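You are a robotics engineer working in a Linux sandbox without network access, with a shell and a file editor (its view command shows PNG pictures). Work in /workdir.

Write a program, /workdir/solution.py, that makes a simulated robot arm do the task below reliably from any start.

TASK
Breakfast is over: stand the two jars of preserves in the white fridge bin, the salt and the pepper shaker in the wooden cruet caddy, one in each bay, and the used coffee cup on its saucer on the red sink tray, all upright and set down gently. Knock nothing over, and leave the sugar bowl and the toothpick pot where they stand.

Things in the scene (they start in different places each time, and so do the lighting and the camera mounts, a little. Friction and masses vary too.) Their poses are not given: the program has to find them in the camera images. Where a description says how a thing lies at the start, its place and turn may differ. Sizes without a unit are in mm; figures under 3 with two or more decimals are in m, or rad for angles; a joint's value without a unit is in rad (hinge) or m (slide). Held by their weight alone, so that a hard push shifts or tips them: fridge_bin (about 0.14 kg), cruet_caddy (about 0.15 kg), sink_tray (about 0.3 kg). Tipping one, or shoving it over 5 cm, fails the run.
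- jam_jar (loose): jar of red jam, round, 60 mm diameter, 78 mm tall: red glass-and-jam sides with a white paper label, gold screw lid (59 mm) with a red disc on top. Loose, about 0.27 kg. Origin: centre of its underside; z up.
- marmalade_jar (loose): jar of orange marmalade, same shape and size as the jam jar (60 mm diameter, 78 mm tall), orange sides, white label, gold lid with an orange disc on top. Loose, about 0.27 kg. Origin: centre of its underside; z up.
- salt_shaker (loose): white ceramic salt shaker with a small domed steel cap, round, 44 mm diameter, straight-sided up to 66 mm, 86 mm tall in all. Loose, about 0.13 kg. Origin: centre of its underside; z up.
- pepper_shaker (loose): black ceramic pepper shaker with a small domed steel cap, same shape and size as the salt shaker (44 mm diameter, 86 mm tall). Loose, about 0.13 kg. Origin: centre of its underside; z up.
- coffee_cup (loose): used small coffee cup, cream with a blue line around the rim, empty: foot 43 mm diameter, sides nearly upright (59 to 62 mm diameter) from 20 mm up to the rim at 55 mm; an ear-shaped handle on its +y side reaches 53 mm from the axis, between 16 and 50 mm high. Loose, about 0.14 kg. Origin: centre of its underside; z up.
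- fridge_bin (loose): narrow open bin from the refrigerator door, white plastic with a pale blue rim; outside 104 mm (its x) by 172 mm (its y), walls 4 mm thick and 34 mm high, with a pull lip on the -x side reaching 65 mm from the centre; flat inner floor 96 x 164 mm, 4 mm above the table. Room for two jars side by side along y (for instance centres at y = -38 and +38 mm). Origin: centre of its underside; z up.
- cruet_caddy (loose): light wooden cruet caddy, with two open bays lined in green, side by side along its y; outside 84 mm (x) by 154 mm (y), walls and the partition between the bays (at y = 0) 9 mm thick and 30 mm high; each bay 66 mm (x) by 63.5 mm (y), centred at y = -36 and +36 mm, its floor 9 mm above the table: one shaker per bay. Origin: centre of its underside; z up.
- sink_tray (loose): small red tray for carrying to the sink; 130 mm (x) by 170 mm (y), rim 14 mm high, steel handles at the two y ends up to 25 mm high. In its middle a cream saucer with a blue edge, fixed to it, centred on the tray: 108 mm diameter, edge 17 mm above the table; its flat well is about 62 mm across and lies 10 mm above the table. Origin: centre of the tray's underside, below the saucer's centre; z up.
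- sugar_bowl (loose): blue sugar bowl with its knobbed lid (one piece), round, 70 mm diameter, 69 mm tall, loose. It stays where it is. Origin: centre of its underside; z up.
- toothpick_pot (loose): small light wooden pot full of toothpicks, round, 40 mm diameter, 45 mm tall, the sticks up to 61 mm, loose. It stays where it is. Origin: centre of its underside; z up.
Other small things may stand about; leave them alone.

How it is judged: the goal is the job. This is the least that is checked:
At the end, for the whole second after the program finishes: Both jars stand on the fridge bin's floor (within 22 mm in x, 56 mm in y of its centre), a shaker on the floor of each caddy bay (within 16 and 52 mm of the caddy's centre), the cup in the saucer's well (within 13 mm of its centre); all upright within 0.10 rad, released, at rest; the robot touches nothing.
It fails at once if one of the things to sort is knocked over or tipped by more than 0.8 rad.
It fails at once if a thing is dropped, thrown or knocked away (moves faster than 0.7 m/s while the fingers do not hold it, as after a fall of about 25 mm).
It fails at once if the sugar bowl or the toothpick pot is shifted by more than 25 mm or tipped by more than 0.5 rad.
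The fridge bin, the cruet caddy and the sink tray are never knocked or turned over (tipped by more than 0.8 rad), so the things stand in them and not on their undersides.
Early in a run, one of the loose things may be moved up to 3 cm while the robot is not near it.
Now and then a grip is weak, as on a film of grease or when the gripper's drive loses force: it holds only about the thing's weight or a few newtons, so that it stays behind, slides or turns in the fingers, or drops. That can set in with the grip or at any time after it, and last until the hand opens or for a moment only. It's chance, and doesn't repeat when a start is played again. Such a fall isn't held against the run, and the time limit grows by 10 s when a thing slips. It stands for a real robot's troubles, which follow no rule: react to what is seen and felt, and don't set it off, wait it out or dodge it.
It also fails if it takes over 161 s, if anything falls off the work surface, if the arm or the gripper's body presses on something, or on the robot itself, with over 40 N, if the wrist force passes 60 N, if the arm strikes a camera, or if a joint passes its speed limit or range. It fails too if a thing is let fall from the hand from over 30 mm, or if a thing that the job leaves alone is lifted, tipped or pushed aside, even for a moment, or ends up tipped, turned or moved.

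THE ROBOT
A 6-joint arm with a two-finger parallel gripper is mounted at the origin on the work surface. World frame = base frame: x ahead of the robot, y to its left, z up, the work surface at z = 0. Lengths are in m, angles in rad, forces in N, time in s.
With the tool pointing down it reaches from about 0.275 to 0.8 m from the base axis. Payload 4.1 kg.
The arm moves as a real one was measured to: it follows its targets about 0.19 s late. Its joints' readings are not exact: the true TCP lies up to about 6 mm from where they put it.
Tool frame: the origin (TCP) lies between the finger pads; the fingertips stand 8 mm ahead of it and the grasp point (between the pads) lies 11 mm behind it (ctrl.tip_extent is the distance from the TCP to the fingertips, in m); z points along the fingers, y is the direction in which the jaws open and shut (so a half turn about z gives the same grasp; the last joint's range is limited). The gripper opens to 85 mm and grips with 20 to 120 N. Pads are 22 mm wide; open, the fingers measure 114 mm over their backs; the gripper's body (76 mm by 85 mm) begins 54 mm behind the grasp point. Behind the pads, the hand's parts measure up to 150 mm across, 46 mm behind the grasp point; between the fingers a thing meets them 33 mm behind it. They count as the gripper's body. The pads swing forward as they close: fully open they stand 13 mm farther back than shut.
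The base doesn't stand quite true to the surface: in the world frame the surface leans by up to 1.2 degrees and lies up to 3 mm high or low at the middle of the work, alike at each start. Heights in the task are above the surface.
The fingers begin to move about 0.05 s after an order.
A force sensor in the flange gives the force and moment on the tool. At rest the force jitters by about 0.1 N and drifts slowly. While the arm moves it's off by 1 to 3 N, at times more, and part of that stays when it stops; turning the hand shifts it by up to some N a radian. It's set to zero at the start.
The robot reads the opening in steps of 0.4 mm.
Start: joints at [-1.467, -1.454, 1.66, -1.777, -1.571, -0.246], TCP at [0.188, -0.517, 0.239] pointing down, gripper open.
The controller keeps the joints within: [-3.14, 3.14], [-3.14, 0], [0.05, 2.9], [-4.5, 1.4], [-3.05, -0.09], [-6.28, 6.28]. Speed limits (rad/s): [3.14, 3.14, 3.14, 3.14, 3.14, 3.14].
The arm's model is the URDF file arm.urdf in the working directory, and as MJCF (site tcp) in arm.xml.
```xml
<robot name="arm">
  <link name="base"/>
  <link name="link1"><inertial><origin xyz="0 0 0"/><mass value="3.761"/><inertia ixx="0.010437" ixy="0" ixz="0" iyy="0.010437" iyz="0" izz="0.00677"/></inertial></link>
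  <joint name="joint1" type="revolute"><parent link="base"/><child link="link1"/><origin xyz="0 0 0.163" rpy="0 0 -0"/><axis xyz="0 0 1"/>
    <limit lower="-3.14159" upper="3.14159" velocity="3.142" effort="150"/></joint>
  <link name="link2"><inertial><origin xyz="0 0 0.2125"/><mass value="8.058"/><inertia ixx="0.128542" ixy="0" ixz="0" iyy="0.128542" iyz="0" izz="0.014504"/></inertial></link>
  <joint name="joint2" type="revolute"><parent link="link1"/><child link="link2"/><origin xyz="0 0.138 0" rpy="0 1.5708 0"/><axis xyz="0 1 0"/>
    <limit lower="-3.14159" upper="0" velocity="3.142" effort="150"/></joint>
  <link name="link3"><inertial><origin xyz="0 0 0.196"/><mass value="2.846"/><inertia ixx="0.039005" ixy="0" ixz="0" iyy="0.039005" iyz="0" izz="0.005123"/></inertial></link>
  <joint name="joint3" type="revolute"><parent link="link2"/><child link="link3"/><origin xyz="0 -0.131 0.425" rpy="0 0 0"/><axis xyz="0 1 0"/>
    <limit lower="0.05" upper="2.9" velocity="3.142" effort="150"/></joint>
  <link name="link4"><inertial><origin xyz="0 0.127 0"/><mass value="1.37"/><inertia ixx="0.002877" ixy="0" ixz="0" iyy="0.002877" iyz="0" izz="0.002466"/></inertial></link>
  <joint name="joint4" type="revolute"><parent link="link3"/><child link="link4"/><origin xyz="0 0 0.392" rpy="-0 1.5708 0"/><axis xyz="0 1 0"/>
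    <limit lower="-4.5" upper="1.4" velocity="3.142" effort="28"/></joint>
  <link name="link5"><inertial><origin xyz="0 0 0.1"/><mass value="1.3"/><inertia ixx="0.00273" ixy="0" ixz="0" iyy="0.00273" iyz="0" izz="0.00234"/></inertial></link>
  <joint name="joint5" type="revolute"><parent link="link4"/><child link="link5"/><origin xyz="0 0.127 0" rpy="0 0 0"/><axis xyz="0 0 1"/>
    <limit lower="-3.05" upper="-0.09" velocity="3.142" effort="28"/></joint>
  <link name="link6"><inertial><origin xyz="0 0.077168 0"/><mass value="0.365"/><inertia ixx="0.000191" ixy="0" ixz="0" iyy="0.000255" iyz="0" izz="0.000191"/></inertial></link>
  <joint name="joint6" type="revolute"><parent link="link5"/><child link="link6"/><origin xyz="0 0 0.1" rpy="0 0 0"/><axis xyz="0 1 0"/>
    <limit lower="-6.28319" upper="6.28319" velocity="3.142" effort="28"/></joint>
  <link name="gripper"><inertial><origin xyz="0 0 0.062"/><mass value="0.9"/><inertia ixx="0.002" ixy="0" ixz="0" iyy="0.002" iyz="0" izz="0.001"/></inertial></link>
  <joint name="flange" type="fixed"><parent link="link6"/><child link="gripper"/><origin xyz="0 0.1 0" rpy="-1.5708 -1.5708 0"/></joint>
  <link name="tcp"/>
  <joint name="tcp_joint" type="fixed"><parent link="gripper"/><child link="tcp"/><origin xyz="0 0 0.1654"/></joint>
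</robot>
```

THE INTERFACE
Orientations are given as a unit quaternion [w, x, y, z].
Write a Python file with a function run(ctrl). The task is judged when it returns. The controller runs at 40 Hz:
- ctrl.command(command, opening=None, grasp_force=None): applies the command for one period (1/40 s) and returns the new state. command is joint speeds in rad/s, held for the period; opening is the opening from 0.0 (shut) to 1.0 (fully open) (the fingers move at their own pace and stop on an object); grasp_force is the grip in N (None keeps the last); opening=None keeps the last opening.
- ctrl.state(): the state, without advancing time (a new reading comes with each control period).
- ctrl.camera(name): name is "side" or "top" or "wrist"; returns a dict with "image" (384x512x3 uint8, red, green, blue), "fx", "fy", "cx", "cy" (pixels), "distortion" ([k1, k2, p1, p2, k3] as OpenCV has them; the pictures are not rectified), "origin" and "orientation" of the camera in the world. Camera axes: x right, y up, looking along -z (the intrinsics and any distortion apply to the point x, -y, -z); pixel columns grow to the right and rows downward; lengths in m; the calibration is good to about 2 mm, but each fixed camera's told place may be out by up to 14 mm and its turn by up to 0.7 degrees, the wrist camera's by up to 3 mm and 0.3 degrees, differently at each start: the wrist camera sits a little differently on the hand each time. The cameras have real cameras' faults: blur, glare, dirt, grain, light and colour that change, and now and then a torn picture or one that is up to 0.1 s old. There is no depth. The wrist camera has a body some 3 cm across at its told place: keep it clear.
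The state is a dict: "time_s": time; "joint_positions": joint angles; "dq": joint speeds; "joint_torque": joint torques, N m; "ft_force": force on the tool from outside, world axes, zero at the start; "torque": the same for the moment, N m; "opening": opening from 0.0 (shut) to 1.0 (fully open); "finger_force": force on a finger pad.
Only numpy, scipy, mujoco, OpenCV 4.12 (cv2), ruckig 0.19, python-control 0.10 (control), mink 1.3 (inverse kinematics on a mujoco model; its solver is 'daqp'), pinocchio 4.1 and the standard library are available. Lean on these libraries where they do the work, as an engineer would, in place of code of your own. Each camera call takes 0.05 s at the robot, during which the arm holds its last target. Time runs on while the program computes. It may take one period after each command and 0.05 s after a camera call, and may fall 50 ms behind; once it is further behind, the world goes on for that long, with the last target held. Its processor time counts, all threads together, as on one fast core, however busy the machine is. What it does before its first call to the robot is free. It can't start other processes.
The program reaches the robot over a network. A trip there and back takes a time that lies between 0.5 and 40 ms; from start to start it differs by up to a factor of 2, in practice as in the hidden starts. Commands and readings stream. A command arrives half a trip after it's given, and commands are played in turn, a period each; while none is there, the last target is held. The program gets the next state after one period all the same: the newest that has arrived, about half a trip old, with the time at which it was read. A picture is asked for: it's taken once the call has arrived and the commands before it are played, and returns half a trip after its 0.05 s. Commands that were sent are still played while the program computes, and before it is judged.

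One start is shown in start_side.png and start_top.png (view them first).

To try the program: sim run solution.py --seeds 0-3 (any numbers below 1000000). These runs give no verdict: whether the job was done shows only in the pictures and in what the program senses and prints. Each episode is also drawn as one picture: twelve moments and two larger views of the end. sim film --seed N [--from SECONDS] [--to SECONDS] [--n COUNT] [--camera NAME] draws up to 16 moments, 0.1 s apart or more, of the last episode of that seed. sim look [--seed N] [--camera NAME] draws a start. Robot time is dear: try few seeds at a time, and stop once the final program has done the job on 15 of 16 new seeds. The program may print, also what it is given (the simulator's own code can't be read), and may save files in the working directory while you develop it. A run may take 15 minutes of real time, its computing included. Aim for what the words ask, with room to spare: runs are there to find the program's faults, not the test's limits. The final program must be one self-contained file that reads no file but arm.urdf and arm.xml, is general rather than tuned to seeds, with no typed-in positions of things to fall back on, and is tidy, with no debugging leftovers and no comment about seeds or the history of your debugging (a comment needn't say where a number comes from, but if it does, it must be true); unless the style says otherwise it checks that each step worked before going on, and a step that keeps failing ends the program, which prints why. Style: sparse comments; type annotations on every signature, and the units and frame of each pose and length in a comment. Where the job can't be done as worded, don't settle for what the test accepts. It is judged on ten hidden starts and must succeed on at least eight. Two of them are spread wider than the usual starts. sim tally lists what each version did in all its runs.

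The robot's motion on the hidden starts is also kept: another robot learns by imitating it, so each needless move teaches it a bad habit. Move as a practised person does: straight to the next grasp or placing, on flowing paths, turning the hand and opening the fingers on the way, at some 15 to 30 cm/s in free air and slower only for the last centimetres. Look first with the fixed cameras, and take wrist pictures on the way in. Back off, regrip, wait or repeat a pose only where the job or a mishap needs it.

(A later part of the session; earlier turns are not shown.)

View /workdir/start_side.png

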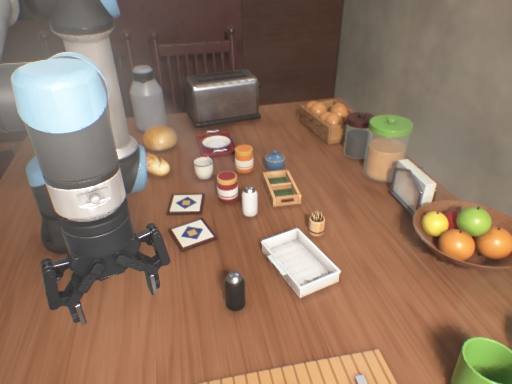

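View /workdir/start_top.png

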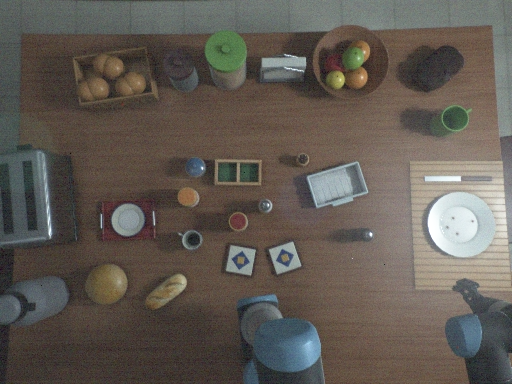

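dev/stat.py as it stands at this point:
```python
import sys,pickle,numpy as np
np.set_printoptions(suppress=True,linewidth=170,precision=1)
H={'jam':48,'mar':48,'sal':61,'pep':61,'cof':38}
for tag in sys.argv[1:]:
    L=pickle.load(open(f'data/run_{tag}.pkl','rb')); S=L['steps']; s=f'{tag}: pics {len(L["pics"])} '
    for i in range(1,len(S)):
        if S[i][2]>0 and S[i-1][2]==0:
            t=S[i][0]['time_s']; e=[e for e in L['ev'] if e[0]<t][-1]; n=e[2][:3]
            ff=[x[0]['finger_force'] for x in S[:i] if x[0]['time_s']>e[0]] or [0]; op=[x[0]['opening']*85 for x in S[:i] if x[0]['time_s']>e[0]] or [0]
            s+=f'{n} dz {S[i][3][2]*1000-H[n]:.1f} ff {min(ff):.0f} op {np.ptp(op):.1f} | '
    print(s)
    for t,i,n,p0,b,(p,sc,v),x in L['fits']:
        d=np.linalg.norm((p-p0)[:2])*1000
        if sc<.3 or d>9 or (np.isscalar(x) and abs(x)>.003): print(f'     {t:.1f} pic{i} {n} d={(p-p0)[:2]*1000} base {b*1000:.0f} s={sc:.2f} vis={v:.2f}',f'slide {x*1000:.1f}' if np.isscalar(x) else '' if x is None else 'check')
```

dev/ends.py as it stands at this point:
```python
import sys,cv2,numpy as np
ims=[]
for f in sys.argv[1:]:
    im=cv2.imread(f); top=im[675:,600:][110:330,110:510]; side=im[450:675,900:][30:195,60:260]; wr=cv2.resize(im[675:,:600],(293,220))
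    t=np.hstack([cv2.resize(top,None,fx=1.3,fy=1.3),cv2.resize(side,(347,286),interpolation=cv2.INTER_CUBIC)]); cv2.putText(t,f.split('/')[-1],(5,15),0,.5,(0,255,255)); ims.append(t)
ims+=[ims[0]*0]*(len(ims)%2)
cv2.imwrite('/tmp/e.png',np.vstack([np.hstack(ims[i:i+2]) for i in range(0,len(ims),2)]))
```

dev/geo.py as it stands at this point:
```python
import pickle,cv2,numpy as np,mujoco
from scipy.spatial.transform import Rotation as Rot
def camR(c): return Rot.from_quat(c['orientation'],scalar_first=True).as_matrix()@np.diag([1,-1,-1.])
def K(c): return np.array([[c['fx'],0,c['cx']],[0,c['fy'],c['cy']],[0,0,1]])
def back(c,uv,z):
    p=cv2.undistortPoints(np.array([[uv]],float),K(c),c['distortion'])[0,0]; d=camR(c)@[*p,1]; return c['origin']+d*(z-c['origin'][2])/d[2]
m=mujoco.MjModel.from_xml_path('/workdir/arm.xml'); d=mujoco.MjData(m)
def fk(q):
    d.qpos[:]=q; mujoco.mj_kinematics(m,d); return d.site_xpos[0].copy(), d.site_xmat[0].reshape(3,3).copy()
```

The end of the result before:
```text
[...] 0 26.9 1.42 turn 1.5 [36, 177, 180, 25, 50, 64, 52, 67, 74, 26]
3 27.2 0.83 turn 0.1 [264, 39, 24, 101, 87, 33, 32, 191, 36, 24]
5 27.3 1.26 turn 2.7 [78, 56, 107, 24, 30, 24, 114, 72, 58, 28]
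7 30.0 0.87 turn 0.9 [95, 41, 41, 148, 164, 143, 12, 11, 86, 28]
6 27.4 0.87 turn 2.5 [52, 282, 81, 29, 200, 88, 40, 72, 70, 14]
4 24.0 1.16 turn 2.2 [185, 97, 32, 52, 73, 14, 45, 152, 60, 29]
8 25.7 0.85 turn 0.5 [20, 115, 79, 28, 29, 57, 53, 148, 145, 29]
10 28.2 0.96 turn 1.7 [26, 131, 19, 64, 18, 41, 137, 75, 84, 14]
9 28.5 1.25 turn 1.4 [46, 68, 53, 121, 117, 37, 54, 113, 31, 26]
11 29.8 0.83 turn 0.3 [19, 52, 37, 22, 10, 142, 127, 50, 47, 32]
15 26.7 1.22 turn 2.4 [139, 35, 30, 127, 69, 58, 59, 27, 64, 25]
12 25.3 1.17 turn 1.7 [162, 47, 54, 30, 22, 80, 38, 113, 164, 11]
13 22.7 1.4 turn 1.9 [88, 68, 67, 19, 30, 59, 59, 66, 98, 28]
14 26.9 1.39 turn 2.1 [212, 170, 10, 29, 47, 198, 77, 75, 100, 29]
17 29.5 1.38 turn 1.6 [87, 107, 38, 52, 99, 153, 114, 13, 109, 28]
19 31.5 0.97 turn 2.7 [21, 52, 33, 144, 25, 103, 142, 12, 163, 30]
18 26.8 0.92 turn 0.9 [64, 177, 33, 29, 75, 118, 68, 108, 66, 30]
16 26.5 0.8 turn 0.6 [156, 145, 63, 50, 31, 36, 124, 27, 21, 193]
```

```bash
cd /workdir; sim run dev/run.py --seeds 20-23 | tee /tmp/o.txt; tags=$(grep -o 'log [0-9]*' /tmp/o.txt | cut -d' ' -f2); python dev/stat.py $tags; python dev/ends.py $(grep -o '/workdir/pics/film[^ ]*' /tmp/o.txt); cat > dev/sp.py <<'E'
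import sys,pickle; sys.path.insert(0,'dev')
from geo import *
im=np.full((1000,1900,3),255,np.uint8)
for k,tag in enumerate(sys.argv[1:]):
    S=pickle.load(open(f'data/run_{tag}.pkl','rb'))['steps']; t=np.array([s[0]['time_s'] for s in S]); P=np.array([fk(s[0]['joint_positions'])[0] for s in S])
    v=np.linalg.norm(np.diff(P,axis=0),axis=1)/np.maximum(np.diff(t),.01); y=240+250*k
    for g in (0,.15,.3): cv2.line(im,(0,int(y-g*700)),(1900,int(y-g*700)),(200,200,200))
    cv2.polylines(im,[np.int32(np.c_[t[1:]*52,y-v*700])],False,(200,0,0)); cv2.polylines(im,[np.int32(np.c_[t*52,y-P[:,2]*700])],False,(0,0,200))
cv2.imwrite('/tmp/b.png',im)
E
python dev/sp.py $tags
```

View /tmp/b.png

View /tmp/e.png

```text
seed 20: ran (32.47 s, 0.28 s of it while the program computed)
  peaks (forces smoothed over 0.04 s; joint_speed as a share of its limit): {'wrist_N': 12.76, 'joint_speed': 0.39}
  printed:
    [0.0] sin(642,-56) 75+71 fri(507,257) 71+65 cru(577,-293) 63+63 sal(516,-15) 69+72 sug(690,-264) 67+72 cof(418,-233) 67+70 pep(380,224) 68+64 mar(323,360) 64+63 jam(384,-346) 57+68 too(644,175) 39+47
    [31.2] Everything is in its place.
    log 78815
seed 21: ran (29.4 s, 0.54 s of it while the program computed)
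  peaks (forces smoothed over 0.04 s; joint_speed as a share of its limit): {'wrist_N': 13.62, 'joint_speed': 0.37}
  printed:
    [0.0] sin(600,94) 78+63 fri(604,-265) 68+73 cru(458,258) 67+53 sal(342,334) 71+73 sug(749,-168) 67+67 cof(447,106) 73+56 pep(441,-36) 60+59 jam(527,-126) 53+59 mar(380,-293) 46+60 too(618,220) 44+44
    [28.1] Everything is in its place.
    log 84206
seed 22: ran (34.88 s, 0.33 s of it while the program computed)
  peaks (forces smoothed over 0.04 s; joint_speed as a share of its limit): {'wrist_N': 15.84, 'joint_speed': 0.53}
  printed:
    [0.0] sin(702,-70) 72+66 fri(551,-372) 65+65 cru(567,311) 67+54 cof(366,320) 70+66 sug(671,75) 67+68 sal(324,-290) 58+69 jam(556,-26) 60+65 pep(432,-122) 58+66 mar(470,248) 54+53 too(607,-180) 34+34
    [29.0] marmalade_jar: the grip feels weak
    [33.6] Everything is in its place.
    log 57552
seed 23: ran (36.16 s, 0.62 s of it while the program computed)
  peaks (forces smoothed over 0.04 s; joint_speed as a share of its limit): {'wrist_N': 14.29, 'joint_speed': 0.35}
  printed:
    [0.0] sin(620,-293) 74+74 fri(629,323) 66+67 cru(606,-60) 64+59 sal(414,80) 69+73 sug(746,-136) 64+68 cof(489,195) 73+58 jam(486,41) 58+63 mar(422,-110) 59+58 pep(395,-315) 46+67 too(593,170) 45+38
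    [3.5] pepper_shaker: the grip feels weak
    [4.0] pepper_shaker: it slipped out of the fingers
    [34.9] Everything is in its place.
    log 94357
seed 20 drawn, picture: /workdir/pics/film_39_20.png
seed 21 drawn, picture: /workdir/pics/film_39_21.png
seed 22 drawn, picture: /workdir/pics/film_39_22.png
seed 23 drawn, picture: /workdir/pics/film_39_23.png
4 run
78815: pics 38 cof dz -4.3 ff 26 op 0.0 | sal dz 1.4 ff 26 op 0.0 | jam dz 0.4 ff 25 op 0.0 | mar dz 0.9 ff 25 op 0.0 | pep dz 0.9 ff 24 op 0.0 | 
     2.4 pic7 coffee_cup d=[ 4.  15.9] base 0 s=0.71 vis=0.95 
     7.8 pic13 salt_shaker d=[-21.8  -9.7] base 0 s=0.70 vis=0.68 
84206: pics 38 mar dz 0.9 ff 25 op 0.0 | jam dz 0.9 ff 26 op 0.0 | pep dz 0.9 ff 24 op 0.0 | sal dz 0.3 ff 25 op 0.0 | cof dz -4.1 ff 25 op 0.0 | 
     15.5 pic22 sink_tray d=[ -7.3 -10.7] base 0 s=0.67 vis=0.55 
     15.5 pic23 pepper_shaker d=[-4.4 -3.1] base 73 s=0.30 vis=0.59 slide 2.7
     15.7 pic24 pepper_shaker d=[-2.6 -0.2] base 60 s=0.26 vis=0.55 slide -1.4
     22.8 pic32 coffee_cup d=[22.5 -0.3] base 0 s=0.75 vis=0.73 
57552: pics 38 sal dz 0.8 ff 25 op 0.0 | cof dz -4.3 ff 25 op 0.4 | jam dz 1.7 ff 26 op 0.0 | pep dz 1.2 ff 24 op 0.4 | mar dz 36.0 ff 25 op 7.5 | 
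     12.4 pic16 sink_tray d=[5.8 7.8] base 0 s=0.59 vis=0.73 
     12.4 pic16 sugar_bowl d=[-49.1  -0.3] base 0 s=0.07 vis=0.31 
     15.1 pic19 jam_jar d=[-8.9 12.8] base 0 s=0.73 vis=0.72 
     26.5 pic31 pepper_shaker d=[5.1 4.9] base 9 s=0.30 vis=0.46 check
     31.0 pic35 marmalade_jar d=[-1.7 -6.1] base 101 s=0.34 vis=0.40 slide 11.7
     31.0 pic35 marmalade_jar d=[-1.3 -3.6] base 89 s=0.40 vis=0.47 slide 7.7
     31.1 pic35 marmalade_jar d=[-0.5 -2.5] base 81 s=0.41 vis=0.59 slide 5.5
     31.3 pic36 marmalade_jar d=[-1.2 -1.6] base 77 s=0.28 vis=0.63 slide 3.7
94357: pics 41 pep dz 65.8 ff 0 op 13.8 | pep dz 0.1 ff 26 op 0.0 | jam dz 1.8 ff 25 op 0.0 | cof dz -3.7 ff 25 op 0.0 | mar dz 1.5 ff 24 op 0.0 | sal dz 0.8 ff 24 op 0.0 | 
     1.9 pic7 pepper_shaker d=[ 9.  13.2] base 0 s=0.61 vis=0.62 
     4.9 pic10 pepper_shaker d=[ 57.  -74.2] base 0 s=0.19 vis=0.55 
     4.9 pic10 pepper_shaker d=[ 10.  -76.1] base 0 s=0.20 vis=0.73 
     4.9 pic10 pepper_shaker d=[-106.3  227.1] base 0 s=0.23 vis=0.07 
     16.7 pic23 coffee_cup d=[-14.9 -10.8] base 0 s=0.61 vis=0.90
```

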